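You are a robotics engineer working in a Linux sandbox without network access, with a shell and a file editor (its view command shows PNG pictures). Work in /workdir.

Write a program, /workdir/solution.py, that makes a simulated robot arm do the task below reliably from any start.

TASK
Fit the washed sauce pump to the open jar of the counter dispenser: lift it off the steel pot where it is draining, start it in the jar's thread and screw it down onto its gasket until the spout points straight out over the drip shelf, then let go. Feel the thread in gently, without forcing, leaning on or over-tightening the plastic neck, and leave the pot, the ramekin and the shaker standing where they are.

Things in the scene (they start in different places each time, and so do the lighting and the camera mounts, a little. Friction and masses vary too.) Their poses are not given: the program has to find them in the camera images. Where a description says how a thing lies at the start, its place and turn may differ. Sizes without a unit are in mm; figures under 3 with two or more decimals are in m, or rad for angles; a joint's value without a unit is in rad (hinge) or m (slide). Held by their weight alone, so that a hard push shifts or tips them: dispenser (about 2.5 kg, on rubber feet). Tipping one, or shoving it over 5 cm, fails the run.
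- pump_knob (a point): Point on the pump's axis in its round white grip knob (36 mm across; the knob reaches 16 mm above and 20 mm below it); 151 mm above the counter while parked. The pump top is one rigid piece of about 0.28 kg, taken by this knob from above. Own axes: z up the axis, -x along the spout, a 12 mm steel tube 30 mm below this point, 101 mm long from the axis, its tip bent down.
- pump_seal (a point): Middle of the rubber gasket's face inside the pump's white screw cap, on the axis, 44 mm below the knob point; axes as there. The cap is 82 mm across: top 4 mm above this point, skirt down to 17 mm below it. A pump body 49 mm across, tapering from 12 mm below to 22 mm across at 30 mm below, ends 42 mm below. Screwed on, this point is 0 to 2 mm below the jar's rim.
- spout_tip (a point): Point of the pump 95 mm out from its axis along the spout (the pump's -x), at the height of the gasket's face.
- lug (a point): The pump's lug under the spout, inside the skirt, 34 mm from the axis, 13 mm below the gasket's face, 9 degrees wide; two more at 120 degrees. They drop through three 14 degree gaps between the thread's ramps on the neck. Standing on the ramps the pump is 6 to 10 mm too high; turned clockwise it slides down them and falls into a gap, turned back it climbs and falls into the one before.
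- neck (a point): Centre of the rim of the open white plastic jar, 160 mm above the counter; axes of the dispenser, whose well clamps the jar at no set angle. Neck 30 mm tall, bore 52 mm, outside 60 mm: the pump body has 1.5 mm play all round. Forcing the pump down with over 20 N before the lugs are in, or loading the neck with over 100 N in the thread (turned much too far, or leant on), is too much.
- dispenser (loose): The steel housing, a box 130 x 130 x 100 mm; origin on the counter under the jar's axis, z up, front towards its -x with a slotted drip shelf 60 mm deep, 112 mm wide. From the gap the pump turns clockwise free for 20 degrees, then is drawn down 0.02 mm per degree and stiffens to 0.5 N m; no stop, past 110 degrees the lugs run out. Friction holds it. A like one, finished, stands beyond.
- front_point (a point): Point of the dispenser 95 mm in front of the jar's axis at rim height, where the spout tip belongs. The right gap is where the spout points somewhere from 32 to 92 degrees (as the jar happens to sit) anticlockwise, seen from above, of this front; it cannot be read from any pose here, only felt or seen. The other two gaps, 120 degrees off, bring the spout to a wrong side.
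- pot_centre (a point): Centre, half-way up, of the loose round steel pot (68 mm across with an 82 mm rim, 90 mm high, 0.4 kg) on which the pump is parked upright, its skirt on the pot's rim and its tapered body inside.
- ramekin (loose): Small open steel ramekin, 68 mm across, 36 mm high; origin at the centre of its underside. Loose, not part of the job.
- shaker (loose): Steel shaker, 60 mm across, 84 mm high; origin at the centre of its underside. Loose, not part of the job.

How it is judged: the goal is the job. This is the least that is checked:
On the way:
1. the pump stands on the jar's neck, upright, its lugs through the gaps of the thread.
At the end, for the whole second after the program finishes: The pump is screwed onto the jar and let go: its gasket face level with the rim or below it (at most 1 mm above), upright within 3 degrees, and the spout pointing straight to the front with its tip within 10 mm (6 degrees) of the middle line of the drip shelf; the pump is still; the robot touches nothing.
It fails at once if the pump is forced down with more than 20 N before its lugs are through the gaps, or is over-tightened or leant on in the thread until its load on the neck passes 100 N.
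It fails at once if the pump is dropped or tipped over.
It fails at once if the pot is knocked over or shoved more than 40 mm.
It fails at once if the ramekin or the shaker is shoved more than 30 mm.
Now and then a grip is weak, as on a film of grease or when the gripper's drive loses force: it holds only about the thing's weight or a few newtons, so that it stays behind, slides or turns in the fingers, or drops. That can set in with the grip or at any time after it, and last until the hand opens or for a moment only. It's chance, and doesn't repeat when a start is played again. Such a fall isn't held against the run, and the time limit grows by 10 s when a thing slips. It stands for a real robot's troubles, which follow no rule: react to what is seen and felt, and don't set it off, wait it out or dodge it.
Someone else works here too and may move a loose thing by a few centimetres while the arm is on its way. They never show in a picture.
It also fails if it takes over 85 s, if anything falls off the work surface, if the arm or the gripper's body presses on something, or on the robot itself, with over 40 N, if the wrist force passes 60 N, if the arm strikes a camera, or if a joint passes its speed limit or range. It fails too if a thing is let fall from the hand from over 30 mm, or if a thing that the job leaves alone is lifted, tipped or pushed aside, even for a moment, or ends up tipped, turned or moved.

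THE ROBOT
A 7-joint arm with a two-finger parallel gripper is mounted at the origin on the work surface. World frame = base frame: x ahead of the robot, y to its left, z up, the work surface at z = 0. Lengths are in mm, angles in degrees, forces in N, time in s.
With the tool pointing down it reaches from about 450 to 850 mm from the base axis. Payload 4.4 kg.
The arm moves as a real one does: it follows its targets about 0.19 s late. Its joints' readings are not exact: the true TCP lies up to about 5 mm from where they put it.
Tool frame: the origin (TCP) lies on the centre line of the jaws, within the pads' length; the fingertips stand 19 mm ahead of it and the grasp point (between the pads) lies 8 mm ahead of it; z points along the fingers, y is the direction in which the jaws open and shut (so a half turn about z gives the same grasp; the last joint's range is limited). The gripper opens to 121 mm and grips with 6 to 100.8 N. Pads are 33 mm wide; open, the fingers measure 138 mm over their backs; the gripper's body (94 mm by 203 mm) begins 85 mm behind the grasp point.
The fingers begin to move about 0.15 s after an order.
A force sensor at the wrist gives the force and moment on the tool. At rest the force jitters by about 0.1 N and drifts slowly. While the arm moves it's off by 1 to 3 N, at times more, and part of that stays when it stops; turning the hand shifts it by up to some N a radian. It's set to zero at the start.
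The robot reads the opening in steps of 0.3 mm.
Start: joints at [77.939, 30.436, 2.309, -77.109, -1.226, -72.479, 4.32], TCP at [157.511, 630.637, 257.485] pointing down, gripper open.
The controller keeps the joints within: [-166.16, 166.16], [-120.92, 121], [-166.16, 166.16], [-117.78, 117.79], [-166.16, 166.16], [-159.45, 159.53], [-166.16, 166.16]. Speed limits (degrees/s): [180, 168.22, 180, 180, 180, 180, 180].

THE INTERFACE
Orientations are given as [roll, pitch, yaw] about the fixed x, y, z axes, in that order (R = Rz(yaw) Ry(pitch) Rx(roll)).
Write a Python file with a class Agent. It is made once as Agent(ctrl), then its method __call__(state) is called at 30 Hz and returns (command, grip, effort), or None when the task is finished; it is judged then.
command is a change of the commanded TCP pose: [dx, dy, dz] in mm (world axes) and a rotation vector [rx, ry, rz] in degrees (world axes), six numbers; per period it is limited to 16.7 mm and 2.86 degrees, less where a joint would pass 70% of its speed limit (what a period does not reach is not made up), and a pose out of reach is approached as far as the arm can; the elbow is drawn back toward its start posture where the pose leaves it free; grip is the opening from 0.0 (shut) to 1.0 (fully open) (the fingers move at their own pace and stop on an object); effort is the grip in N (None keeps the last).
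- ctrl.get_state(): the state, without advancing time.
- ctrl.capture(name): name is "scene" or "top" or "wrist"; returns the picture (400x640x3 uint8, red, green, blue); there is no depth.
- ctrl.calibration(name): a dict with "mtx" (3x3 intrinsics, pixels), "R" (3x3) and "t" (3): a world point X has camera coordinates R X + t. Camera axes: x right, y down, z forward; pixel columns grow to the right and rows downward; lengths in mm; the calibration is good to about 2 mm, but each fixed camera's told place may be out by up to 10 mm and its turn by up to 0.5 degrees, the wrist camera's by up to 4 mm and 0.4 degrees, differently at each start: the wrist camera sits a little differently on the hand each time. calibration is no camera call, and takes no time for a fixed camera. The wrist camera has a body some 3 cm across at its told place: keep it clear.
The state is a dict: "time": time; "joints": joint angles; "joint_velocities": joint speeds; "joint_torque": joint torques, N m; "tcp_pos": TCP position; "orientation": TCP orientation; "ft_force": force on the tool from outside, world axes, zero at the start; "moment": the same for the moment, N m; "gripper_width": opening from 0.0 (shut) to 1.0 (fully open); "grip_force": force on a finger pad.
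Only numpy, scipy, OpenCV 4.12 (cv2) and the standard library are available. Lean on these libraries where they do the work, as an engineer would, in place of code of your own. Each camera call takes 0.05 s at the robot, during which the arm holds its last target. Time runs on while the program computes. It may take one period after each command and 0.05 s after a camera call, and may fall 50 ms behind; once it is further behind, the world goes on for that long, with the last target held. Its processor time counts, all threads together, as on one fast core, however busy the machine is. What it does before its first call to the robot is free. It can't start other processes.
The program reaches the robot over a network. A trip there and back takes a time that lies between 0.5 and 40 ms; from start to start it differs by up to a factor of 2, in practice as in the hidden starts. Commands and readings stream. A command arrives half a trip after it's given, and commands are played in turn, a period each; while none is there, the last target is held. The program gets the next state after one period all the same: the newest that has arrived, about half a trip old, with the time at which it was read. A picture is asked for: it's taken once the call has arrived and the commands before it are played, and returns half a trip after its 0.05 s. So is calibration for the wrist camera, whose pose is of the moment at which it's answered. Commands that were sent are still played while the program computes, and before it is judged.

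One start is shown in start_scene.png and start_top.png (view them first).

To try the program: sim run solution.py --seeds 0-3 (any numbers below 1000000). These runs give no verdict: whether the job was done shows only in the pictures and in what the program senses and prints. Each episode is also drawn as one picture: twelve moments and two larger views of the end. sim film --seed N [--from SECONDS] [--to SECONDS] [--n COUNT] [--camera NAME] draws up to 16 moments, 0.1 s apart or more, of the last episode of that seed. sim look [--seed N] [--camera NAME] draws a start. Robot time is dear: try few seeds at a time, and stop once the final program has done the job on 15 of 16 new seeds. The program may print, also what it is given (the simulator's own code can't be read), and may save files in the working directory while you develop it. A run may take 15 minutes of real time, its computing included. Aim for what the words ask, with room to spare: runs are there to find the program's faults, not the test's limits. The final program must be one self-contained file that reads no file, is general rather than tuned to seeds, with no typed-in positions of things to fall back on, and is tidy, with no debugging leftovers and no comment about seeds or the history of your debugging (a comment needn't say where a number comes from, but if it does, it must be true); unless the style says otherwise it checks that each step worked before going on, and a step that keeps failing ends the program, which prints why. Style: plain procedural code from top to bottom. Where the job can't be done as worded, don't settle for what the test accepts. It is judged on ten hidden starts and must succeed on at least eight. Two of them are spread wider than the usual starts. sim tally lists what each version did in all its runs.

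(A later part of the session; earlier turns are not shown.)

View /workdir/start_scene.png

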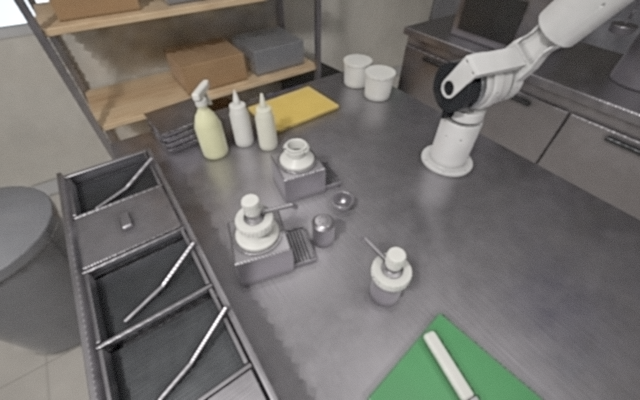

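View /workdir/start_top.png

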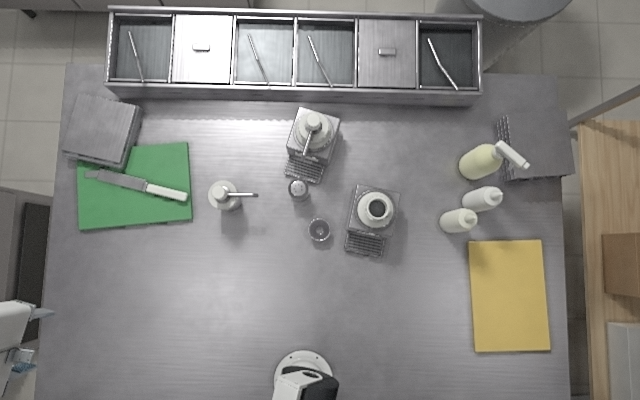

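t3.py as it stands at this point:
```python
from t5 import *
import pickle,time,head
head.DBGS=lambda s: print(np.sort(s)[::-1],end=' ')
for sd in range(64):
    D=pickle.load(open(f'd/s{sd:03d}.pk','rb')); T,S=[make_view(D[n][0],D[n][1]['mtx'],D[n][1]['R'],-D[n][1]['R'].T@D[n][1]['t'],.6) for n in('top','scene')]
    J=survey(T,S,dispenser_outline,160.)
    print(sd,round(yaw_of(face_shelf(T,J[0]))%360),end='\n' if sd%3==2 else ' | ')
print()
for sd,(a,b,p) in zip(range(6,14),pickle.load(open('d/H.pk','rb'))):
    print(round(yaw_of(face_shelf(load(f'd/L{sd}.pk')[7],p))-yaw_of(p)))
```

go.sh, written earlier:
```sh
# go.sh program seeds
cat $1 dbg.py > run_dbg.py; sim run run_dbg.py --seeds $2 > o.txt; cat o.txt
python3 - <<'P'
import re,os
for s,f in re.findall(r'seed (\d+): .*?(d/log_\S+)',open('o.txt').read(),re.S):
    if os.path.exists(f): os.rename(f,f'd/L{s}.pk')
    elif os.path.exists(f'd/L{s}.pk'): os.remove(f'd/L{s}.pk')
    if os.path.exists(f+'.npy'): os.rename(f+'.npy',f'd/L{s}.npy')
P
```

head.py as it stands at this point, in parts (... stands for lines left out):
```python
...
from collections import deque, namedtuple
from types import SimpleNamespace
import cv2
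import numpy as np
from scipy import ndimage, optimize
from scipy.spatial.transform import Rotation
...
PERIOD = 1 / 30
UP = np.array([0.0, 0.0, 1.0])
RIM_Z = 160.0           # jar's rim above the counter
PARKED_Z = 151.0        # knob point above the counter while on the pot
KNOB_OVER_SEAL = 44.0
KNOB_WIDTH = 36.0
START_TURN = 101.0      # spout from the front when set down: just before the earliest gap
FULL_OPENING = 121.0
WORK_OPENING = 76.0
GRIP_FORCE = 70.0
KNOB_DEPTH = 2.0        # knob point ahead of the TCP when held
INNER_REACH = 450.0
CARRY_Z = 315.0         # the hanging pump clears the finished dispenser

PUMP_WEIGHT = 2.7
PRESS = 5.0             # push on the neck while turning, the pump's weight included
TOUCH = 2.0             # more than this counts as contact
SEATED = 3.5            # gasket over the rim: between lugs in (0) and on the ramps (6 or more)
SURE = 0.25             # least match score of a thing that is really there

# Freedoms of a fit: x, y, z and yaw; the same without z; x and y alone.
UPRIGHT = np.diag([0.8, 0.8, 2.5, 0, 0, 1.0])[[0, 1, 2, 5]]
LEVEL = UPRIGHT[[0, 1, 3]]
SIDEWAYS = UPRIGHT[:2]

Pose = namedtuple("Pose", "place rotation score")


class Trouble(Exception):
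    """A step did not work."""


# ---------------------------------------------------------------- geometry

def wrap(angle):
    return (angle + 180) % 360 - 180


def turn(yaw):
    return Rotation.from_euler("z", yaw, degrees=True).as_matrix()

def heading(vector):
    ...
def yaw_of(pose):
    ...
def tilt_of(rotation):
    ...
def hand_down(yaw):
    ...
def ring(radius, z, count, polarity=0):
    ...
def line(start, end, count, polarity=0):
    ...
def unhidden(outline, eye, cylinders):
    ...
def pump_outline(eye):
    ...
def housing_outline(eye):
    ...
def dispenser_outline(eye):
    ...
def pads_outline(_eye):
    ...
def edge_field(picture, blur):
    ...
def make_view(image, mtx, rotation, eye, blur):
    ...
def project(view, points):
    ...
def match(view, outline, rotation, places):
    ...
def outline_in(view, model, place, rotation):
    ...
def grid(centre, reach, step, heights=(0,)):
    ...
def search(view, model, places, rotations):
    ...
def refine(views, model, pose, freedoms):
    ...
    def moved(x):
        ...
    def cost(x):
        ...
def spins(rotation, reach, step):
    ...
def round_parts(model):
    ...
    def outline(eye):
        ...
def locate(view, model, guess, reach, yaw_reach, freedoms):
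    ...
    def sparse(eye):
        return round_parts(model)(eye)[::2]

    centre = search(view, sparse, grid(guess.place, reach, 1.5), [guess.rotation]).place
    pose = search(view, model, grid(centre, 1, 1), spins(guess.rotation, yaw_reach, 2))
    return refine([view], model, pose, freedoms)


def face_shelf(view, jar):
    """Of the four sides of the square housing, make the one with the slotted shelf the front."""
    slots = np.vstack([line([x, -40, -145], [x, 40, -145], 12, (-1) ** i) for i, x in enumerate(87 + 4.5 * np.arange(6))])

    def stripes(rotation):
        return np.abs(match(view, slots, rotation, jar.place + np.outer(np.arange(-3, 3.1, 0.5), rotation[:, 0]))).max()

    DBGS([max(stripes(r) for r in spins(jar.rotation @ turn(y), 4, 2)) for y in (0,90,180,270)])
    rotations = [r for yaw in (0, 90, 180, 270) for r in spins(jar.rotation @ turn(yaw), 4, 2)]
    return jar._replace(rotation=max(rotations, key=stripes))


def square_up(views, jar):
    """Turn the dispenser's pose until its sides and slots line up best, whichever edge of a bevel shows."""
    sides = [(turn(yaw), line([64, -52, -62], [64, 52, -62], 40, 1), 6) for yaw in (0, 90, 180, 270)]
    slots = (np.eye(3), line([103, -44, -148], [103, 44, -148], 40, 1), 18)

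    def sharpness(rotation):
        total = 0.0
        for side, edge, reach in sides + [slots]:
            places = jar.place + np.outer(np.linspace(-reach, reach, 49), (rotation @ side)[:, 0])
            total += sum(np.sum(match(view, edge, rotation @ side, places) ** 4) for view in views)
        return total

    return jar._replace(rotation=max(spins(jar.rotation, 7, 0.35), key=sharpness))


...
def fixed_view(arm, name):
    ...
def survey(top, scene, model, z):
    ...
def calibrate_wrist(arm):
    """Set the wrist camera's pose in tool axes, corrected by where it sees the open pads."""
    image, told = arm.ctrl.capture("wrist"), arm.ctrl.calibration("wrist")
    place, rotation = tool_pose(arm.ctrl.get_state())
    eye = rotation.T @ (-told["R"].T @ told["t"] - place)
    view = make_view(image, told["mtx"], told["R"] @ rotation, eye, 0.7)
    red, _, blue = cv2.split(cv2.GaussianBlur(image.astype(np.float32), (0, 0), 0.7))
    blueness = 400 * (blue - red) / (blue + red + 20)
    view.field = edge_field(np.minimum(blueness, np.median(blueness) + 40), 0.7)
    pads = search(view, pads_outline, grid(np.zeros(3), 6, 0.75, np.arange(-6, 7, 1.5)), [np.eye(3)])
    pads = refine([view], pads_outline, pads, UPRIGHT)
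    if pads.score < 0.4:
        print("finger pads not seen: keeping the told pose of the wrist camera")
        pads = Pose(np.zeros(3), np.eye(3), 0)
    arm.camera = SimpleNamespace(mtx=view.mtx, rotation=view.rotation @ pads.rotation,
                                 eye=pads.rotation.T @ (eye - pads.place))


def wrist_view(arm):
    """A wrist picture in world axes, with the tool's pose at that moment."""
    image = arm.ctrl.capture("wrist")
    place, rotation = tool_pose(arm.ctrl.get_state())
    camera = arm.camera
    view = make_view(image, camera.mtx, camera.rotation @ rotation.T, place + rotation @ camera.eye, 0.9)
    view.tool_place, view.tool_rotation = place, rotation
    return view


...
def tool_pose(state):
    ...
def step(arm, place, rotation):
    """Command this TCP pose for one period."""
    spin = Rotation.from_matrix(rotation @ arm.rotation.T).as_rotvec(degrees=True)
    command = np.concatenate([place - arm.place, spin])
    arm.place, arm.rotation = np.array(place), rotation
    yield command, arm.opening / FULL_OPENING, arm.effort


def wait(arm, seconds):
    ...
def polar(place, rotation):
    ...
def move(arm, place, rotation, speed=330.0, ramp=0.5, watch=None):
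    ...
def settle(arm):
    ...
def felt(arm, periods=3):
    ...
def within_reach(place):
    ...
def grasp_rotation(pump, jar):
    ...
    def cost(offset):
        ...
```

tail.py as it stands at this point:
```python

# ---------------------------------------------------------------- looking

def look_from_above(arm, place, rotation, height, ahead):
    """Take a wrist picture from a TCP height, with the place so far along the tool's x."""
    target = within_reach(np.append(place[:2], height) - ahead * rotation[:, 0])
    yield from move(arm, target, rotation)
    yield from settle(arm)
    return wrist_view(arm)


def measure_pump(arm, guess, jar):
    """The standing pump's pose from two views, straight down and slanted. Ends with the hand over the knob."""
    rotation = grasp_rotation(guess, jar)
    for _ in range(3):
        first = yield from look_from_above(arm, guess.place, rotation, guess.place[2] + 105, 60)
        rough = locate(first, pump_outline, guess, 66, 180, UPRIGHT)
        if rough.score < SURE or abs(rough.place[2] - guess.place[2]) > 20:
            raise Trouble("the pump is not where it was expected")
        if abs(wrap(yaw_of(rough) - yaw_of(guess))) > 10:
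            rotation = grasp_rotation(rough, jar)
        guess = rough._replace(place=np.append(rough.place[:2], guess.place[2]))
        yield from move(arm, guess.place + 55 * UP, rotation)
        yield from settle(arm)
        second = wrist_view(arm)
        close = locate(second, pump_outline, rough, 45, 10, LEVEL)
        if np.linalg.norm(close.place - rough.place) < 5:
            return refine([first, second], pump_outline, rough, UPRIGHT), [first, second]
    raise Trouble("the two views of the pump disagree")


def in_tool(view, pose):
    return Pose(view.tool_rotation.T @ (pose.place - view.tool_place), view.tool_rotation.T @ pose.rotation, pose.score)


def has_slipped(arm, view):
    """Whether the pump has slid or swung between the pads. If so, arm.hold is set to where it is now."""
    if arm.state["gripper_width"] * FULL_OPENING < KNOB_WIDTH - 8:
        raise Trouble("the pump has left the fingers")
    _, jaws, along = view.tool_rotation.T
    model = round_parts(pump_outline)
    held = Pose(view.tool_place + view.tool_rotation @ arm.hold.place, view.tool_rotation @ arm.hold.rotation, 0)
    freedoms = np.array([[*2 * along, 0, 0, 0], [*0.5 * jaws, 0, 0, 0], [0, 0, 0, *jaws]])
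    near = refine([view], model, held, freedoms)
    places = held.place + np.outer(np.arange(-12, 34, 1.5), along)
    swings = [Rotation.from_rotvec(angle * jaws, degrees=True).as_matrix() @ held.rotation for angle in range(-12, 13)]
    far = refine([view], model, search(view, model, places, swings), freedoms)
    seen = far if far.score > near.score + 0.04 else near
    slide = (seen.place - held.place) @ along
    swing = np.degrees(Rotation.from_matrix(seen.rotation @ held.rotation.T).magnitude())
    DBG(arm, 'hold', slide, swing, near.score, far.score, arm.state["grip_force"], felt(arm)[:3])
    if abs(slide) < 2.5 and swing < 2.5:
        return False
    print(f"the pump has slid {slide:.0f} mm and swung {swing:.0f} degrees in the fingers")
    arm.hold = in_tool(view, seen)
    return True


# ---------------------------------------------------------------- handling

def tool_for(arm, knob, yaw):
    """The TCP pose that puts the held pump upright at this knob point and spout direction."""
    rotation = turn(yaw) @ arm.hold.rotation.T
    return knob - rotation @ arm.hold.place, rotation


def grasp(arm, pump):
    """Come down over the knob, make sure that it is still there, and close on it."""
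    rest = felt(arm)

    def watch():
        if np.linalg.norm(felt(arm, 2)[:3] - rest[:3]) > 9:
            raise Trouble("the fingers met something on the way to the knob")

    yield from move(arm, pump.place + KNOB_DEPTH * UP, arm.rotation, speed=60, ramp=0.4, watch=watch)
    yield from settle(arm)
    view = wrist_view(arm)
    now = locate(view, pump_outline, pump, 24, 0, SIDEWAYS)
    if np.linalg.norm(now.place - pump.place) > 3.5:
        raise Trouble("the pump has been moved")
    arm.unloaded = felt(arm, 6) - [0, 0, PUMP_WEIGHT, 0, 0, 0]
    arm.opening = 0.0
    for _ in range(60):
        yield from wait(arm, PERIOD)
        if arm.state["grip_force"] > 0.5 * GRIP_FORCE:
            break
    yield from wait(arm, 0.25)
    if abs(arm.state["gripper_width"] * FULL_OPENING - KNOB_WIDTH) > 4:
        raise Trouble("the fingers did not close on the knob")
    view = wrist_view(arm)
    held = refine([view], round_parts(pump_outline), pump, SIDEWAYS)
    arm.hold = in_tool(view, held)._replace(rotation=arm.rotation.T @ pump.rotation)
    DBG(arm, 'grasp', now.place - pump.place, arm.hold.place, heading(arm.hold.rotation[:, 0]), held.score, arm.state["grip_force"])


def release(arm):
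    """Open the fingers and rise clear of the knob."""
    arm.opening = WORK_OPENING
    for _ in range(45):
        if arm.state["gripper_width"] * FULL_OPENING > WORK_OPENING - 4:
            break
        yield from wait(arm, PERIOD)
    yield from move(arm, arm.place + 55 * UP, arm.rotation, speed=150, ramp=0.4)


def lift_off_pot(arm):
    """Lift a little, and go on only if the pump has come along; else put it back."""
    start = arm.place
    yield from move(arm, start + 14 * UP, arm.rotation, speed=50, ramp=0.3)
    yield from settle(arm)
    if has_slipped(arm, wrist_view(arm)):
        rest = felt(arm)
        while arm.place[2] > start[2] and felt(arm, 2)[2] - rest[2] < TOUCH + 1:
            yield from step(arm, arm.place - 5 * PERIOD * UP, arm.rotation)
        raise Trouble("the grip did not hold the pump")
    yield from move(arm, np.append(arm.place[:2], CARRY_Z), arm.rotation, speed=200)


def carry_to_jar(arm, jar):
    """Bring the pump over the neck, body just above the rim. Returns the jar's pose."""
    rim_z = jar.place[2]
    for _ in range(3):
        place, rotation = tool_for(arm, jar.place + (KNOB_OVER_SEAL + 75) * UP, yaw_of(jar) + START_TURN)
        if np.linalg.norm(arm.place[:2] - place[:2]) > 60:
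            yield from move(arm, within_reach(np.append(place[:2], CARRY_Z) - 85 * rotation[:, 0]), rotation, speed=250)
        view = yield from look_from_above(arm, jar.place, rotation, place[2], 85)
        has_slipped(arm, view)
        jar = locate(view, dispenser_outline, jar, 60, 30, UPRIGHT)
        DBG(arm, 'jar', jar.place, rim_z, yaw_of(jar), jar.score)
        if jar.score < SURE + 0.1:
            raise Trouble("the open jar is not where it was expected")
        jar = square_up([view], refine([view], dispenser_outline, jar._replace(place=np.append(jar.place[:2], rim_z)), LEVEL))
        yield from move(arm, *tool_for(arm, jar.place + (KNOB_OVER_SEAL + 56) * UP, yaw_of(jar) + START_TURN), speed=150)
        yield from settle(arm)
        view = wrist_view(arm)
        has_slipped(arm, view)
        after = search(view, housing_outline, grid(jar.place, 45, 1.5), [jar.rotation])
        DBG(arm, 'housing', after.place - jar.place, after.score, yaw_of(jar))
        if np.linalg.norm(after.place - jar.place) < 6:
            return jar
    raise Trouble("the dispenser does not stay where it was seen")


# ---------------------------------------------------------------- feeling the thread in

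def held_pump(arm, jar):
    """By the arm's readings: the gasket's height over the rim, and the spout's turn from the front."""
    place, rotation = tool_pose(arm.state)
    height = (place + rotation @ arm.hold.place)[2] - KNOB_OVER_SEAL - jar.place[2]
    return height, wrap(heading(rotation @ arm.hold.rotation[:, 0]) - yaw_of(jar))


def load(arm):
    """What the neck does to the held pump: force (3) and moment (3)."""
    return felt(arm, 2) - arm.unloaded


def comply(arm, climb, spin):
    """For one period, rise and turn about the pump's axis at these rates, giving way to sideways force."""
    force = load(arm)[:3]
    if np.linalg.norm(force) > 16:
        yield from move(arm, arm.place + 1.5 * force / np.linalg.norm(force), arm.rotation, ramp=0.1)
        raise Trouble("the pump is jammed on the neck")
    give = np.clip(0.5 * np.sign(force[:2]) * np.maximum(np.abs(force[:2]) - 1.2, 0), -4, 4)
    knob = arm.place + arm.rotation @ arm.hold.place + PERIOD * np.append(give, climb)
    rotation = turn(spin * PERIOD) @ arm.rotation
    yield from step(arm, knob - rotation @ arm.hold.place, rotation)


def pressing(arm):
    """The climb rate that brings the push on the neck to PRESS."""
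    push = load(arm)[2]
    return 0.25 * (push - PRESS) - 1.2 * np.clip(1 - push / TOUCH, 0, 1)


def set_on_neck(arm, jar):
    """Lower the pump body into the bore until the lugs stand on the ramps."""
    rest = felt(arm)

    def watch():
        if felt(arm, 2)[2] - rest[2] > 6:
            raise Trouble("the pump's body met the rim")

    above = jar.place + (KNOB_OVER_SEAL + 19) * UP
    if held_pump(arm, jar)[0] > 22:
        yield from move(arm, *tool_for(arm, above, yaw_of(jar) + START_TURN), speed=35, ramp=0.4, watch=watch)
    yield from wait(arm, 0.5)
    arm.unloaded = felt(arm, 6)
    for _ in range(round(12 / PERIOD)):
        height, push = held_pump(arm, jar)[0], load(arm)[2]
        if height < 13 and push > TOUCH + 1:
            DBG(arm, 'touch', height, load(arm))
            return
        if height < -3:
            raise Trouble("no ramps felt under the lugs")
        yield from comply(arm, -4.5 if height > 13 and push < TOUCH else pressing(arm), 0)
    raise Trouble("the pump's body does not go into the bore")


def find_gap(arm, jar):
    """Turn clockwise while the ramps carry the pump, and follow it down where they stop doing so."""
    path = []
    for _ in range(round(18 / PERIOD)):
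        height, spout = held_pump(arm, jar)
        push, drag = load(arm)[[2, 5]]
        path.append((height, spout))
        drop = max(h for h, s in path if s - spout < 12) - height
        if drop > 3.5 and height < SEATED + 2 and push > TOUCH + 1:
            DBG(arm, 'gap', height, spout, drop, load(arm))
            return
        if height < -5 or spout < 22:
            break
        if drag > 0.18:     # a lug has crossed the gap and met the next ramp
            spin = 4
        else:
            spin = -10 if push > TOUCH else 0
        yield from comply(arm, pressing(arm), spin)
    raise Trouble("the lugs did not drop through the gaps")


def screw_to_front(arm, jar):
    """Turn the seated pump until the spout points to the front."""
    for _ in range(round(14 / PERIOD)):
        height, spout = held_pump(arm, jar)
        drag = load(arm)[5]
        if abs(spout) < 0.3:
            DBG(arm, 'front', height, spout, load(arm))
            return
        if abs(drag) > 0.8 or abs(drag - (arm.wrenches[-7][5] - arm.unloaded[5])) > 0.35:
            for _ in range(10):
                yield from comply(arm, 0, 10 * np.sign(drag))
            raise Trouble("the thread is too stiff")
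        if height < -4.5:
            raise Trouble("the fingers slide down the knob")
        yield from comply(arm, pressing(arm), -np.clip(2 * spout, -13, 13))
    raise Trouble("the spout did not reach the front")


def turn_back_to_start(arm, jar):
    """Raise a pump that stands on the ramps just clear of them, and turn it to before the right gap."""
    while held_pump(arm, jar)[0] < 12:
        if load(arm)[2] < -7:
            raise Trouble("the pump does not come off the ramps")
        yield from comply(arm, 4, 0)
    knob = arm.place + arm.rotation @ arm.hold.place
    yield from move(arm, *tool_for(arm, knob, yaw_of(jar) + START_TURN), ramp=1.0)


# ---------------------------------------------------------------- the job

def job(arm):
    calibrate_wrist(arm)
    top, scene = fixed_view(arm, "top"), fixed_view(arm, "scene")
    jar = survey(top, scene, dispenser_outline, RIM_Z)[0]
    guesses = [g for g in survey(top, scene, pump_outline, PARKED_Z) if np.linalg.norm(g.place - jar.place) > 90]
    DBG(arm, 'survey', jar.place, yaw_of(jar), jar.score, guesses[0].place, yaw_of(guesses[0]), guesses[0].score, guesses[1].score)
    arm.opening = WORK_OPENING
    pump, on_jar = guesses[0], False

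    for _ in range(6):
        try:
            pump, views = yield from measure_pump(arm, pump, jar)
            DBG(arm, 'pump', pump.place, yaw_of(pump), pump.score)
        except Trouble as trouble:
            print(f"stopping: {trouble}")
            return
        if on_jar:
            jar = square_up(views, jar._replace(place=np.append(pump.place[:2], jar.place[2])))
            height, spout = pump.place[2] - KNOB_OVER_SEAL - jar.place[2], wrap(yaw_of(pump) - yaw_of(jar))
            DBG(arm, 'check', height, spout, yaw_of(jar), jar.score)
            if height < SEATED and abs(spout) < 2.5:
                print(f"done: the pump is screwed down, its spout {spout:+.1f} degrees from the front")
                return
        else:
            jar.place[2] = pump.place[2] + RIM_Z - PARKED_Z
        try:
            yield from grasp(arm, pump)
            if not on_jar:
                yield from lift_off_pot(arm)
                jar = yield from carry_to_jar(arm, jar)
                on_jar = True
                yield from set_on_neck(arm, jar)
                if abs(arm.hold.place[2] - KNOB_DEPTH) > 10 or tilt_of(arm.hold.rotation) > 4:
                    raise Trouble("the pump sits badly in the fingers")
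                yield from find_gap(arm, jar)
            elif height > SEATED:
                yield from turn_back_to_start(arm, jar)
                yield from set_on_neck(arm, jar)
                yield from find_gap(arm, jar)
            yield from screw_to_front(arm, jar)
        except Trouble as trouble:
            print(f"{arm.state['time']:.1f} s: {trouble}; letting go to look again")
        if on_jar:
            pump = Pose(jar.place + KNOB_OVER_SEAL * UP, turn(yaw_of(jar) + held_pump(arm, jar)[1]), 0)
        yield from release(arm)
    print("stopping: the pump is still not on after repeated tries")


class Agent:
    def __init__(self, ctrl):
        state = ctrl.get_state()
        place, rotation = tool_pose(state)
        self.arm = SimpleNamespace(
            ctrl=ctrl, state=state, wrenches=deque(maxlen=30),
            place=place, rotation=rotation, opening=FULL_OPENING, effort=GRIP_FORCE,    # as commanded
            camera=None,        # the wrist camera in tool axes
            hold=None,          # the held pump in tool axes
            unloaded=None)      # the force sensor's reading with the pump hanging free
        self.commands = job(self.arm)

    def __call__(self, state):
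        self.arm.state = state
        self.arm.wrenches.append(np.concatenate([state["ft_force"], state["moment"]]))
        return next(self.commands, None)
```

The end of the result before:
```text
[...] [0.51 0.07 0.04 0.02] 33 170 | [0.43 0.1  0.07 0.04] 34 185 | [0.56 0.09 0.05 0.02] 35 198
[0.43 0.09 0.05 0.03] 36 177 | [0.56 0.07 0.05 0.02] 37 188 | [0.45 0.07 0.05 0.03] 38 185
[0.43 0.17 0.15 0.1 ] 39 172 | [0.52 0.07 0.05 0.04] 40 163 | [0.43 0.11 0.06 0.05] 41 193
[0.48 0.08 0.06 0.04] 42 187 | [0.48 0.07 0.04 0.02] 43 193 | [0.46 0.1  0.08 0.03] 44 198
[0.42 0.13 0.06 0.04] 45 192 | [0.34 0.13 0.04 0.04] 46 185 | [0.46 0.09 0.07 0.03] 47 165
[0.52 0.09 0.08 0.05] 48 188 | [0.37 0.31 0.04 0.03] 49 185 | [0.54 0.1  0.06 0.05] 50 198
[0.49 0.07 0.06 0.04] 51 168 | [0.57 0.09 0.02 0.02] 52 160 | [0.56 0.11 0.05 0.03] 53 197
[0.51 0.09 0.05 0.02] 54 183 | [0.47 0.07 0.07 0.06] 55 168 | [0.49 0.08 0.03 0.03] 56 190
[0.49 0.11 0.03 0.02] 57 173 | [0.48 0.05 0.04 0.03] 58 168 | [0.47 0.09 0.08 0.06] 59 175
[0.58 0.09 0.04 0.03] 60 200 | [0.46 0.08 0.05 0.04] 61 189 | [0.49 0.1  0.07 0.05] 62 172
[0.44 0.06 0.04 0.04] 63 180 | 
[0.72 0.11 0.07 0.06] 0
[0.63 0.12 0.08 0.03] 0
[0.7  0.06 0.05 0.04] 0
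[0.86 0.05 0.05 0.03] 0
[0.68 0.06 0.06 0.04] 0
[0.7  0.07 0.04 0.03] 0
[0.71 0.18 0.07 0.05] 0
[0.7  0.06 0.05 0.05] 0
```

```bash
cd /workdir; python3 - <<'E'
s=open('head.py').read()
a=s.index('def face_shelf'); b=s.index('def square_up')
s=s[:a]+'''def face_shelf(view, jar):
    """Of the four sides of the square housing, make the one with the slotted shelf the front."""
    parts = []
    for i, x in enumerate(87 + 4.5 * np.arange(6)):
        parts.append(line([x, -40, -145], [x, 40, -145], 12, (-1) ** i))
        # Stripes that run on beside the shelf are the counter's brushing, and count against.
        parts += [line([x, y, -145], [x, y + 24, -145], 4, -(-1) ** i) for y in (-86, 62)]
    slots = np.vstack(parts)

    def stripes(rotation):
        places = jar.place + np.outer(np.linspace(-3, 3, 13), rotation[:, 0])
        return np.abs(match(view, slots, rotation, places)).max()

    DBGS([max(stripes(r) for r in spins(jar.rotation @ turn(y), 4, 2)) for y in (0,90,180,270)])
    rotations = [rotation for yaw in (0, 90, 180, 270) for rotation in spins(jar.rotation @ turn(yaw), 4, 2)]
    return jar._replace(rotation=max(rotations, key=stripes))


'''+s[b:]
s=s.replace('''    arm.camera = SimpleNamespace(mtx=view.mtx, rotation=view.rotation @ pads.rotation,
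                                 eye=pads.rotation.T @ (eye - pads.place))
''','''    arm.camera = SimpleNamespace(told_rotation=view.rotation, told_eye=eye,
                                 rotation=view.rotation @ pads.rotation, eye=pads.rotation.T @ (eye - pads.place))
''')
s=s.replace('''    image = arm.ctrl.capture("wrist")
    place, rotation = tool_pose(arm.ctrl.get_state())
    camera = arm.camera
    view = make_view(image, camera.mtx,''','''    image, told, camera = arm.ctrl.capture("wrist"), arm.ctrl.calibration("wrist"), arm.camera
    rotation = told["R"].T @ camera.told_rotation
    place = -told["R"].T @ told["t"] - rotation @ camera.told_eye
    view = make_view(image, told["mtx"],''')
s=s.replace('SEATED = 3.5 ','SEATED = 4.0 ')
s=s.replace('''class Trouble(Exception):
    """A step did not work."""
''','''class Trouble(Exception):
    """A step did not work, and may be tried again."""


class Stop(Exception):
    """The job cannot go on."""
''')
open('head.py','w').write(s.rstrip()+'\n')
E
cat > tail.py <<'E'


# ---------------------------------------------------------------- looking

def look_from_above(arm, place, rotation, height, ahead, speed=330.0):
    """Take a wrist picture from a TCP height, with the place so far along the tool's x."""
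    yield from move(arm, within_reach(np.append(place[:2], height) - ahead * rotation[:, 0]), rotation, speed)
    yield from settle(arm)
    return wrist_view(arm)


def measure_pump(arm, guess, jar):
    """The standing pump's pose and the two views that gave it. Ends with the hand over the knob."""
    rotation = grasp_rotation(guess, jar)
    for _ in range(3):
        steep = yield from look_from_above(arm, guess.place, rotation, guess.place[2] + 105, 60)
        rough = locate(steep, pump_outline, guess, 66, 180, UPRIGHT)
        DBG(arm, 'rough', rough.place, yaw_of(rough), rough.score)
        if rough.score < SURE or abs(rough.place[2] - guess.place[2]) > 20:
            raise Trouble("the pump is not where it was expected")
        if abs(wrap(yaw_of(rough) - yaw_of(guess))) > 10:
            rotation = grasp_rotation(rough, jar)
        guess = rough._replace(place=np.append(rough.place[:2], guess.place[2]))
        yield from move(arm, guess.place + 55 * UP, rotation)
        yield from settle(arm)
        slanted = wrist_view(arm)
        if np.linalg.norm(locate(slanted, pump_outline, rough, 45, 10, LEVEL).place - rough.place) < 5:
            return refine([steep, slanted], pump_outline, rough, UPRIGHT), [steep, slanted]
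    raise Trouble("the two views of the pump disagree")


def find_pump(arm, guesses, jar):
    """Measure the pump at the first of the guesses that proves right."""
    for guess in guesses:
        try:
            return (yield from measure_pump(arm, guess, jar))
        except Trouble as trouble:
            report(arm, trouble)
            yield from move(arm, np.append(arm.place[:2], CARRY_Z), arm.rotation)
    raise Stop("the pump is not to be seen standing upright")


def in_tool(view, pose):
    to_tool = view.tool_rotation.T
    return Pose(to_tool @ (pose.place - view.tool_place), to_tool @ pose.rotation, pose.score)


def follow_slip(arm, view):
    """See whether the pump has slid or swung between the pads, and if so, set arm.hold to where it is now."""
    _, jaws, along = view.tool_rotation.T
    model = round_parts(pump_outline)
    held = Pose(view.tool_place + view.tool_rotation @ arm.hold.place, view.tool_rotation @ arm.hold.rotation, 0)
    freedoms = np.array([[*2 * along, 0, 0, 0], [*0.5 * jaws, 0, 0, 0], [0, 0, 0, *jaws]])
    near = refine([view], model, held, freedoms)
    places = held.place + np.outer(np.arange(-12, 34, 1.5), along)
    swings = [Rotation.from_rotvec(angle * jaws, degrees=True).as_matrix() @ held.rotation for angle in range(-12, 13)]
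    far = refine([view], model, search(view, model, places, swings), freedoms)
    seen = far if far.score > near.score + 0.04 else near
    slide = (seen.place - held.place) @ along
    swing = np.degrees(Rotation.from_matrix(seen.rotation @ held.rotation.T).magnitude())
    DBG(arm, 'hold', slide, swing, near.score, far.score, arm.state["grip_force"])
    if abs(slide) < 4 and swing < 2.7:
        return False
    report(arm, f"the pump has slid {slide:.0f} mm and swung {swing:.0f} degrees in the fingers")
    arm.hold = in_tool(view, seen)
    return True


# ---------------------------------------------------------------- handling

def holding(arm):
    return abs(arm.state["gripper_width"] * FULL_OPENING - KNOB_WIDTH) < 5


def grip_is_weak(arm):
    return max(arm.grips) < 0.85 * GRIP_FORCE


def tool_for(arm, jar, height):
    """The TCP pose that has the held pump upright at a height over the rim, turned for the start."""
    rotation = turn(yaw_of(jar) + START_TURN) @ arm.hold.rotation.T
    return jar.place + (KNOB_OVER_SEAL + height) * UP - rotation @ arm.hold.place, rotation


def grasp(arm, pump):
    """Come down over the knob, make sure that it is still there, and close on it."""
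    rest = felt(arm)

    def watch():
        if np.linalg.norm(felt(arm, 2)[:3] - rest[:3]) > 9:
            raise Trouble("the fingers met something on the way to the knob")

    yield from move(arm, pump.place + KNOB_DEPTH * UP, arm.rotation, speed=60, ramp=0.4, watch=watch)
    yield from settle(arm)
    if np.linalg.norm(locate(wrist_view(arm), pump_outline, pump, 24, 0, SIDEWAYS).place - pump.place) > 3.5:
        raise Trouble("the pump has been moved")
    arm.unloaded = felt(arm, 6) - [0, 0, PUMP_WEIGHT, 0, 0, 0]
    arm.opening = 0.0
    for _ in range(round(1.5 / PERIOD)):
        yield from wait(arm, PERIOD)
        if min(arm.grips) > 0.2 * GRIP_FORCE:
            break
    if not holding(arm):
        raise Trouble("the fingers did not close on the knob")
    view = wrist_view(arm)
    held = refine([view], round_parts(pump_outline), pump, SIDEWAYS)
    arm.hold = in_tool(view, held)._replace(rotation=arm.rotation.T @ pump.rotation)
    DBG(arm, 'grasp', arm.hold.place, heading(arm.hold.rotation[:, 0]), held.score, arm.state["grip_force"])


def release(arm):
    """Open the fingers and rise clear of the knob."""
    arm.opening = WORK_OPENING
    for _ in range(round(2 / PERIOD)):
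        if arm.state["gripper_width"] * FULL_OPENING > WORK_OPENING - 4:
            break
        yield from wait(arm, PERIOD)
    else:
        raise Stop("the fingers do not open")
    yield from move(arm, arm.place + 55 * UP, arm.rotation, speed=150, ramp=0.4)


def lift_off_pot(arm):
    """Lift a little, and go on only if the pump has come along firmly; else put it back."""
    start = arm.place
    yield from move(arm, start + 14 * UP, arm.rotation, speed=50, ramp=0.3)
    yield from settle(arm)
    if follow_slip(arm, wrist_view(arm)) or grip_is_weak(arm) or not holding(arm):
        rest = felt(arm)
        while arm.place[2] > start[2] and felt(arm, 2)[2] - rest[2] < TOUCH:
            yield from step(arm, arm.place - 6 * PERIOD * UP, arm.rotation)
        yield from wait(arm, 0.2)
        raise Trouble("the grip does not hold the pump firmly")
    yield from move(arm, np.append(arm.place[:2], CARRY_Z), arm.rotation, speed=200)


def sight_neck(arm, jar):
    """With the pump in the hand, measure the dispenser from beside the neck, where the pump does not hide it."""
    view = yield from look_from_above(arm, jar.place, tool_for(arm, jar, 0)[1], CARRY_Z, 85, speed=250)
    if not holding(arm):
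        raise Trouble("the pump has left the fingers")
    follow_slip(arm, view)
    seen = locate(view, dispenser_outline, jar, 66, 30, UPRIGHT)
    DBG(arm, 'jar', seen.place, jar.place[2], yaw_of(seen), seen.score)
    if seen.score < SURE + 0.1:
        raise Trouble("the open jar is not where it was expected")
    seen = seen._replace(place=np.append(seen.place[:2], jar.place[2]))
    return square_up([view], refine([view], dispenser_outline, seen, LEVEL))


def hover_over_neck(arm, jar):
    """Hold the pump's body just over the rim, and make sure that nothing has moved meanwhile."""
    yield from move(arm, *tool_for(arm, jar, 58), speed=150)
    yield from settle(arm)
    if not holding(arm):
        raise Trouble("the pump has left the fingers")
    view = wrist_view(arm)
    if follow_slip(arm, view):
        yield from move(arm, *tool_for(arm, jar, 58), speed=60)
    here = search(view, housing_outline, grid(jar.place, 2, 0.5), [jar.rotation])
    anywhere = search(view, housing_outline, grid(jar.place, 45, 1.5), spins(jar.rotation, 4, 4))
    DBG(arm, 'housing', anywhere.place - jar.place, anywhere.score, here.score, yaw_of(jar))
    if anywhere.score > here.score + 0.03:
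        raise Trouble("the dispenser has been moved")


# ---------------------------------------------------------------- feeling the thread in

def held_pump(arm, jar):
    """By the arm's readings: the gasket's height over the rim, and the spout's turn from the front."""
    place, rotation = tool_pose(arm.state)
    height = (place + rotation @ arm.hold.place)[2] - KNOB_OVER_SEAL - jar.place[2]
    return height, wrap(heading(rotation @ arm.hold.rotation[:, 0]) - yaw_of(jar))


def load(arm):
    """What the neck does to the held pump: force (3) and moment (3)."""
    return felt(arm, 2) - arm.unloaded


def comply(arm, climb, spin):
    """For one period, rise and turn about the pump's axis at these rates, giving way to sideways force."""
    force = load(arm)[:3]
    if np.linalg.norm(force) > 15:
        yield from move(arm, arm.place + 1.5 * force / np.linalg.norm(force), arm.rotation, ramp=0.1)
        raise Trouble("the pump is jammed on the neck")
    give = np.clip(0.5 * np.sign(force[:2]) * np.maximum(np.abs(force[:2]) - 1.2, 0), -4, 4)
    knob = arm.place + arm.rotation @ arm.hold.place + PERIOD * np.append(give, climb)
    rotation = turn(spin * PERIOD) @ arm.rotation
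    yield from step(arm, knob - rotation @ arm.hold.place, rotation)


def pressing(arm):
    """The climb rate that brings the push on the neck to PRESS; a little quicker while nothing is touched."""
    push = load(arm)[2]
    return 0.25 * (push - PRESS) - 1.2 * np.clip(1 - push / TOUCH, 0, 1)


def set_on_neck(arm, jar):
    """Lower the pump's body into the bore until the lugs stand on the ramps."""
    rest = felt(arm)

    def watch():
        if felt(arm, 2)[2] - rest[2] > 6:
            raise Trouble("the pump's body met the rim")

    if held_pump(arm, jar)[0] > 22:
        yield from move(arm, *tool_for(arm, jar, 19), speed=35, ramp=0.4, watch=watch)
    yield from wait(arm, 0.5)
    arm.unloaded = felt(arm, 6)
    for _ in range(round(9 / PERIOD)):
        height, push = held_pump(arm, jar)[0], load(arm)[2]
        if not holding(arm):
            raise Trouble("the pump has left the fingers")
        if (height < 13 and push > TOUCH + 1) or height < 0:
            DBG(arm, 'touch', height, load(arm))
            return
        yield from comply(arm, -4.5 if height > 13 and push < TOUCH else pressing(arm), 0)
    raise Trouble("the pump's body does not go into the bore")


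def carry_to_neck(arm, jar):
    """Carry the pump over and stand it on the neck, never letting go in the air. Returns the jar's pose."""
    for _ in range(4):
        try:
            jar = yield from sight_neck(arm, jar)
            yield from hover_over_neck(arm, jar)
            yield from set_on_neck(arm, jar)
            return jar
        except Trouble as trouble:
            if not holding(arm):
                raise
            report(arm, trouble)
            yield from move(arm, np.append(arm.place[:2], CARRY_Z), arm.rotation, speed=120)
    raise Stop("the pump cannot be set on the neck; it is still in the hand")


def find_gap(arm, jar):
    """Turn clockwise while the ramps carry the pump, and follow it down where they stop doing so."""
    path = []
    for _ in range(round(18 / PERIOD)):
        height, spout = held_pump(arm, jar)
        push, drag = load(arm)[[2, 5]]
        path.append((height, spout))
        drop = max(h for h, s in path if s - spout < 12) - height
        if grip_is_weak(arm):
            raise Trouble("the grip has gone weak")
        if drop > 3.5 and height < 6 and push > TOUCH + 1:
            DBG(arm, 'gap', height, spout, drop, load(arm))
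            return
        if drop > 10 or spout < 22:
            break
        if drag > 0.18:     # a lug has crossed the gap and met the next ramp
            spin = 4
        else:
            spin = -10 if push > TOUCH else 0
        yield from comply(arm, pressing(arm), spin)
    raise Trouble("the lugs did not drop through the gaps")


def screw_to_front(arm, jar):
    """Turn the seated pump until the spout points to the front."""
    seat = held_pump(arm, jar)[0]
    drags = deque(maxlen=6)
    for _ in range(round(14 / PERIOD)):
        height, spout = held_pump(arm, jar)
        drags.append(load(arm)[5])
        if abs(spout) < 0.3:
            DBG(arm, 'front', height, spout, load(arm))
            return
        if abs(drags[-1]) > 0.8 or (abs(drags[-1]) > 0.6 and np.ptp(drags) > 0.3):
            for _ in range(10):
                yield from comply(arm, 0, 10 * np.sign(drags[-1]))
            raise Trouble("the thread is too stiff")
        if grip_is_weak(arm) or height < seat - 4.5:
            raise Trouble("the grip has gone weak")
        yield from comply(arm, pressing(arm), -np.clip(2 * spout, -13, 13))
    raise Trouble("the spout did not reach the front")


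def comes_off_ramps(arm, jar):
    """Try gently to raise the pump clear of the ramps. It will not come if its lugs are in the thread."""
    start = held_pump(arm, jar)[0]
    while (height := held_pump(arm, jar)[0]) < 12:
        if load(arm)[2] < -5:
            yield from move(arm, arm.place - 1.5 * UP, arm.rotation, ramp=0.1)
            return False
        yield from comply(arm, 2.5 if height < start + 3 else 6, 0)
    return True


def turn_back_to_start(arm, jar):
    """Turn the raised pump anticlockwise to just before the right gap."""
    for _ in range(round(8 / PERIOD)):
        short = wrap(yaw_of(jar) + START_TURN - heading(arm.rotation @ arm.hold.rotation[:, 0]))
        if abs(short) < 0.5:
            return
        if abs(load(arm)[5]) > 0.3:
            break
        yield from comply(arm, 0, np.clip(4 * short, -40, 40))
    raise Trouble("the pump does not turn back")


# ---------------------------------------------------------------- the job

def report(arm, news):
    print(f"{arm.state['time']:.1f} s: {news}")


def fit_pump(arm):
    """Each round looks at the standing pump, takes it, does what is left to do and lets go of it."""
    calibrate_wrist(arm)
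    top, scene = fixed_view(arm, "top"), fixed_view(arm, "scene")
    jar = face_shelf(top, survey(top, scene, dispenser_outline, RIM_Z)[0])
    if jar.score < SURE:
        raise Stop("no open jar is to be seen")
    guesses = [g for g in survey(top, scene, pump_outline, PARKED_Z) if np.linalg.norm(g.place - jar.place) > 90][:3]
    DBG(arm, 'survey', jar.place, yaw_of(jar), jar.score, guesses[0].place, yaw_of(guesses[0]), guesses[0].score, guesses[1].score)
    arm.opening = WORK_OPENING
    locked = False

    for _ in range(7):
        pump, views = yield from find_pump(arm, guesses, jar)
        DBG(arm, 'pump', pump.place, yaw_of(pump), pump.score)
        on_jar = pump.place[2] > PARKED_Z + 25
        if on_jar:
            jar = square_up(views, face_shelf(views[0], jar._replace(place=np.append(pump.place[:2], jar.place[2]))))
            height, spout = pump.place[2] - KNOB_OVER_SEAL - jar.place[2], wrap(yaw_of(pump) - yaw_of(jar))
            DBG(arm, 'check', height, spout, yaw_of(jar))
            threaded = locked or (height < SEATED and -20 < spout < START_TURN)
            if threaded and abs(spout) < 2.5:
                report(arm, f"done: the pump is screwed down, its spout {spout:+.1f} degrees from the front")
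                return
        else:
            # The arm's height readings are off alike at the pot and at the jar.
            jar = jar._replace(place=np.append(jar.place[:2], pump.place[2] + RIM_Z - PARKED_Z))

        guesses = [pump]
        try:
            yield from grasp(arm, pump)
            if not on_jar:
                yield from lift_off_pot(arm)
                guesses.append(Pose(jar.place + KNOB_OVER_SEAL * UP, turn(yaw_of(jar) + START_TURN), 0))
                jar = yield from carry_to_neck(arm, jar)
                on_jar = True
                if abs(arm.hold.place[2] - KNOB_DEPTH) > 10 or tilt_of(arm.hold.rotation) > 4:
                    raise Trouble("the pump sits badly in the fingers")
                yield from find_gap(arm, jar)
            elif not threaded:
                locked = not (yield from comes_off_ramps(arm, jar))
                if not locked:
                    yield from turn_back_to_start(arm, jar)
                    yield from set_on_neck(arm, jar)
                    yield from find_gap(arm, jar)
            yield from screw_to_front(arm, jar)
        except Trouble as trouble:
            report(arm, f"{trouble}; letting go to look again")
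        if on_jar:
            spout = held_pump(arm, jar)[1]
            guesses = [Pose(jar.place + KNOB_OVER_SEAL * UP, turn(yaw_of(jar) + spout), 0)]
        yield from release(arm)
    raise Stop("the pump is still not screwed on after repeated tries")


def job(arm):
    try:
        yield from fit_pump(arm)
    except Stop as stop:
        report(arm, f"stopping: {stop}")


class Agent:
    def __init__(self, ctrl):
        state = ctrl.get_state()
        place, rotation = tool_pose(state)
        self.arm = SimpleNamespace(
            ctrl=ctrl, state=state, wrenches=deque(maxlen=6), grips=deque(maxlen=6),
            place=place, rotation=rotation, opening=FULL_OPENING,       # as commanded
            camera=None,        # the wrist camera in tool axes
            hold=None,          # the held pump in tool axes
            unloaded=None)      # the force sensor's reading with the pump hanging free
        self.commands = job(self.arm)

    def __call__(self, state):
        self.arm.state = state
        self.arm.wrenches.append(np.concatenate([state["ft_force"], state["moment"]]))
        self.arm.grips.append(state["grip_force"])
        return next(self.commands, None)
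E
sed -i 's/FULL_OPENING, arm.effort/FULL_OPENING, GRIP_FORCE/' head.py
echo "def DBGS(s): print('   shelf',np.sort(s)[::-1])" >> dbg.py
python3 t3.py | tr '|' '\n' | sort -k2 -r | grep -a '^ *\[' | awk '{print}' | sed 's/^ //' | sort -k2,2 -r | head -5
cat head.py tail.py > v4.py; bash go.sh v4.py 25,42,49,50,59,61 2>&1 | cut -c1-220
```

```text
[0.22 0.17 0.04 0.02] 49 185 
[0.43 0.1  0.04 0.03] 0
[0.34 0.09 0.07 0.03] 12 167 
[0.27 0.09 0.09 0.06] 39 172 
[0.39 0.08 0.06 0.02] 0
seed 25: ran (76.19 s, 2.29 s of it while the program computed)
  peaks (forces smoothed over 0.04 s; joint_speed as a share of its limit): {'wrist_N': 6.15, 'joint_speed': 0.33}
  printed:
    d/log_16.8889.pk
       shelf [0.27 0.05 0.03 0.02]
      0.0 survey [499.5 211.5 160. ] 175.0 0.55 [ 502.5 -271.5  151. ] 95.0 0.36 0.36
      5.9 rough [ 507.85 -278.86  149.07] 95.0 0.49
      7.3 pump [ 508.04 -278.7   151.7 ] 95.07 0.45
      9.9 grasp [-0.08 -0.52  2.7 ] 86.93 0.33 69.99
      11.1 hold 2.48 0.26 0.37 0.37 59.17
    13.8 s: the grip does not hold the pump firmly; letting go to look again
      16.3 rough [ 507.54 -279.68  149.2 ] 94.69 0.54
      17.7 pump [ 507.92 -279.51  151.37] 94.89 0.48
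      20.3 grasp [-0.19 -0.18  2.65] 87.18 0.32 69.99
      21.5 hold 1.73 0.39 0.34 0.34 41.63
    24.2 s: the grip does not hold the pump firmly; letting go to look again
      26.6 rough [ 507.7  -280.74  150.64] 94.67 0.54
      28.1 pump [ 507.98 -280.46  151.39] 94.69 0.48
      30.7 grasp [-0.1  -0.32  2.7 ] 87.2 0.34 70.0
      31.9 hold 0.0 0.0 0.34 0.34 69.99
      36.5 hold -0.68 0.14 0.38 0.38 56.2
      36.5 jar [511.08 212.74 157.7 ] 160.39 174.67 0.71
      38.5 hold 0.18 0.03 0.37 0.37 56.2
      38.5 housing [0. 0. 0.] 0.28 0.28 174.34
      45.2 touch 6.97 [-1.02 -0.31  3.25 -0.14  0.26 -0.  ]
    45.2 s: the grip has gone weak; letting go to look again
      47.7 rough [511.79 213.31 207.64] -84.45 0.58
      49.2 pump [511.49 213.03 210.7 ] -84.59 0.52
       shelf [0.51 0.05 0.04 0.03]
      49.2 check 6.31 100.72 174.69
      51.8 grasp [-0.72 -0.14  2.45] 65.93 0.31 69.97
      57.7 touch 6.43 [-1.77 -1.09  3.02 -0.41  0.42 -0.01]
      65.0 gap -0.29 69.72 6.18 [-1.23 -0.43  3.42 -0.01  0.13 -0.01]
      70.7 front -0.63 0.24 [-0.93 -1.27  5.01 -0.41  0.07  0.27]
      73.2 rough [511.39 211.64 205.41] 174.17 0.49
      74.7 pump [510.67 213.06 203.61] 174.8 0.45
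       shelf [0.39 0.1  0.03 0.03]
      74.7 check -0.78 0.46 174.34
    74.7 s: done: the pump is screwed down, its spout +0.5 degrees from the front
seed 42: ran (42.68 s, 1.78 s of it while the program computed)
  peaks (forces smoothed over 0.04 s; joint_speed as a share of its limit): {'wrist_N': 6.06, 'joint_speed': 0.15}
  printed:
    d/log_58.6734.pk
       shelf [0.28 0.05 0.04 0.02]
      0.0 survey [483. 201. 160.] -173.0 0.55 [ 601.5 -303.   151. ] -170.0 0.39 0.36
      5.9 rough [ 597.73 -302.58  149.08] -174.04 0.54
      7.4 pump [ 597.87 -302.02  153.09] -173.76 0.45
      10.0 grasp [-0.46 -0.42  2.69] 69.76 0.33 70.0
      11.2 hold 2.25 0.44 0.36 0.36 70.0
      16.2 hold -0.09 0.15 0.35 0.35 70.0
      16.2 jar [481.26 202.85 157.87] 162.09 -172.41 0.69
      18.1 hold 0.34 0.61 0.33 0.35 70.0
      18.1 housing [0. 0. 0.] 0.21 0.23 -171.97
      24.7 touch 6.64 [-1.88 -0.8   3.29 -0.25  0.57  0.  ]
      32.0 gap -0.47 61.67 6.34 [-0.98  0.26  3.68 -0.03  0.24 -0.01]
      37.1 front -0.7 0.24 [-1.4  -1.08  6.18 -0.23  0.12  0.27]
      39.6 rough [480.13 202.29 201.91] -171.73 0.5
      41.1 pump [479.97 202.94 204.01] -171.51 0.44
       shelf [0.37 0.04 0.03 0.03]
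      41.1 check -2.08 0.81 -172.32
    41.1 s: done: the pump is screwed down, its spout +0.8 degrees from the front
seed 49: ran (42.43 s, 1.84 s of it while the program computed)
  peaks (forces smoothed over 0.04 s; joint_speed as a share of its limit): {'wrist_N': 5.71, 'joint_speed': 0.38}
  printed:
    d/log_0.6979.pk
       shelf [0.22 0.17 0.04 0.02]
      0.0 survey [540.  247.5 160. ] -175.0 0.48 [ 598.5 -303.   151. ] 60.0 0.44 0.29
      6.5 rough [ 600.46 -308.4   149.24] 58.28 0.61
      7.9 pump [ 600.93 -308.73  150.54] 58.6 0.56
      10.6 grasp [-0.44  0.16  2.66] 58.4 0.3 70.0
      11.8 hold 0.74 0.85 0.32 0.32 70.0
      17.0 hold 1.48 0.2 0.37 0.37 70.0
      17.0 jar [538.96 245.68 158.22] 159.54 -175.69 0.68
      19.0 hold 0.57 0.55 0.34 0.34 70.0
      19.0 housing [0. 0. 0.] 0.23 0.24 -175.66
      25.5 touch 6.45 [-0.94 -0.05  3.22 -0.04  0.16  0.  ]
      30.1 gap -0.06 84.67 6.15 [-1.11  0.16  3.31 -0.05  0.18  0.01]
      36.9 front -0.52 0.29 [-0.91 -1.84  6.82 -0.61  0.16  0.57]
      39.4 rough [539.92 245.64 203.73] -175.05 0.54
      40.9 pump [540.03 245.77 201.16] -175.21 0.47
       shelf [0.38 0.1  0.06 0.02]
      40.9 check -2.38 0.1 -175.31
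    40.9 s: done: the pump is screwed down, its spout +0.1 degrees from the front
seed 50: ran (43.74 s, 1.85 s of it while the program computed)
  peaks (forces smoothed over 0.04 s; joint_speed as a share of its limit): {'wrist_N': 5.57, 'joint_speed': 0.25}
  printed:
    d/log_40.9934.pk
       shelf [0.32 0.07 0.04 0.03]
      0.0 survey [615.  214.5 160. ] -162.0 0.51 [ 391.5 -339.   151. ] -10.0 0.36 0.31
      6.7 rough [ 397.97 -333.67  147.5 ] -13.51 0.48
      8.2 pump [ 398.05 -334.03  151.57] -13.38 0.48
      10.9 grasp [0.61 0.29 2.46] 69.38 0.31 69.99
      12.1 hold -0.1 0.66 0.32 0.32 69.99
      16.8 hold 2.98 2.13 0.3 0.3 69.99
      16.8 jar [625.82 222.5  157.15] 160.57 -161.47 0.68
      18.8 hold 1.13 1.35 0.33 0.33 69.99
      18.8 housing [-1.5  0.   0. ] 0.24 0.25 -161.42
      25.1 touch 7.7 [-0.92 -0.41  3.14 -0.03  0.17  0.02]
      33.2 gap 0.56 61.32 6.4 [-1.19 -0.24  3.55 -0.11  0.2   0.01]
      38.3 front 0.28 0.27 [ 0.3  -1.82  7.22 -0.48 -0.18  0.31]
      40.7 rough [626.24 221.92 198.77] -161.21 0.52
      42.2 pump [626.32 222.45 200.4 ] -162.04 0.44
       shelf [0.42 0.03 0.03 0.03]
      42.2 check -4.18 -0.62 -161.42
    42.2 s: done: the pump is screwed down, its spout -0.6 degrees from the front
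seed 59: ran (41.04 s, 1.78 s of it while the program computed)
  peaks (forces smoothed over 0.04 s; joint_speed as a share of its limit): {'wrist_N': 5.52, 'joint_speed': 0.45}
  printed:
    d/log_57.4817.pk
       shelf [0.28 0.06 0.05 0.04]
      0.0 survey [ 622.5 -334.5  160. ] 175.0 0.51 [687. 102. 151.] 160.0 0.41 0.33
      5.1 rough [689.35 104.68 149.67] 156.68 0.62
      6.6 pump [689.61 104.81 151.34] 156.62 0.55
      9.3 grasp [-0.15 -0.32  2.7 ] 69.38 0.3 69.99
      10.5 hold 1.85 0.49 0.3 0.34 69.98
      14.8 hold 3.56 0.02 0.36 0.33 69.98
      14.8 jar [ 621.06 -330.03  157.87] 160.34 174.15 0.66
      16.7 hold 2.85 0.67 0.34 0.31 69.98
      16.7 housing [0. 0. 0.] 0.21 0.23 174.69
      22.8 touch 7.87 [-0.75  0.28  3.19  0.06  0.17 -0.01]
      32.2 gap 0.03 38.32 6.47 [-1.3  -0.08  3.5   0.11  0.18  0.  ]
      35.5 front -0.01 0.21 [-2.7  -0.17  4.18 -0.07  0.36  0.06]
      38.0 rough [ 621.68 -330.8   203.28] 175.53 0.6
      39.5 pump [ 621.42 -330.55  203.69] 175.17 0.53
       shelf [0.44 0.06 0.05 0.04]
      39.5 check -0.65 0.13 175.04
    39.5 s: done: the pump is screwed down, its spout +0.1 degrees from the front
seed 61: ran (45.43 s, 2.03 s of it while the program computed)
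  peaks (forces smoothed over 0.04 s; joint_speed as a share of its limit): {'wrist_N': 40.38, 'joint_speed': 0.19}; upsets: ['dispenser was moved 24 mm at 16.6 s']
  printed:
    d/log_35.6677.pk
       shelf [0.28 0.03 0.03 0.02]
      0.0 survey [ 624. -204.  160.] -171.0 0.48 [415.5 174.  151. ] 20.0 0.45 0.34
      4.6 rough [413.51 174.38 149.28] 19.68 0.59
      6.0 pump [413.22 174.23 149.08] 19.56 0.54
      8.7 grasp [-0.41 -0.19  2.72] 66.44 0.35 70.0
      9.9 hold -1.14 0.12 0.38 0.38 69.99
      14.1 hold 1.29 0.04 0.35 0.35 69.99
      14.1 jar [ 621.5  -204.58  157.47] 158.08 -171.99 0.68
      16.0 hold -0.26 0.13 0.35 0.35 69.99
      16.0 housing [0. 0. 0.] 0.24 0.26 -171.91
    17.1 s: the pump's body met the rim
      19.5 hold 1.43 0.3 0.36 0.36 69.99
      19.5 jar [ 619.57 -180.75  157.23] 158.08 -172.13 0.67
      21.4 hold 1.14 0.49 0.33 0.33 69.99
      21.4 housing [0. 0. 0.] 0.26 0.26 -171.86
      27.6 touch 7.7 [-0.46  0.4   3.09  0.07  0.14  0.02]
      34.7 gap 0.75 64.0 6.32 [ 0.04  1.45  3.    0.42 -0.17 -0.02]
      40.0 front 0.41 0.25 [-3.17  0.51  8.15 -0.04  0.43  0.35]
      42.4 rough [ 619.29 -180.66  204.72] -171.55 0.44
      43.9 pump [ 619.17 -180.5   205.46] -171.52 0.38
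       shelf [0.38 0.11 0.04 0.03]
      43.9 check 3.38 0.34 -171.86
    43.9 s: done: the pump is screwed down, its spout +0.3 degrees from the front
seed 25 drawn, picture: /workdir/pics/film_87_25.png
seed 42 drawn, picture: /workdir/pics/film_87_42.png
seed 49 drawn, picture: /workdir/pics/film_87_49.png
seed 50 drawn, picture: /workdir/pics/film_87_50.png
seed 59 drawn, picture: /workdir/pics/film_87_59.png
seed 61 drawn, picture: /workdir/pics/film_87_61.png
6 run
```

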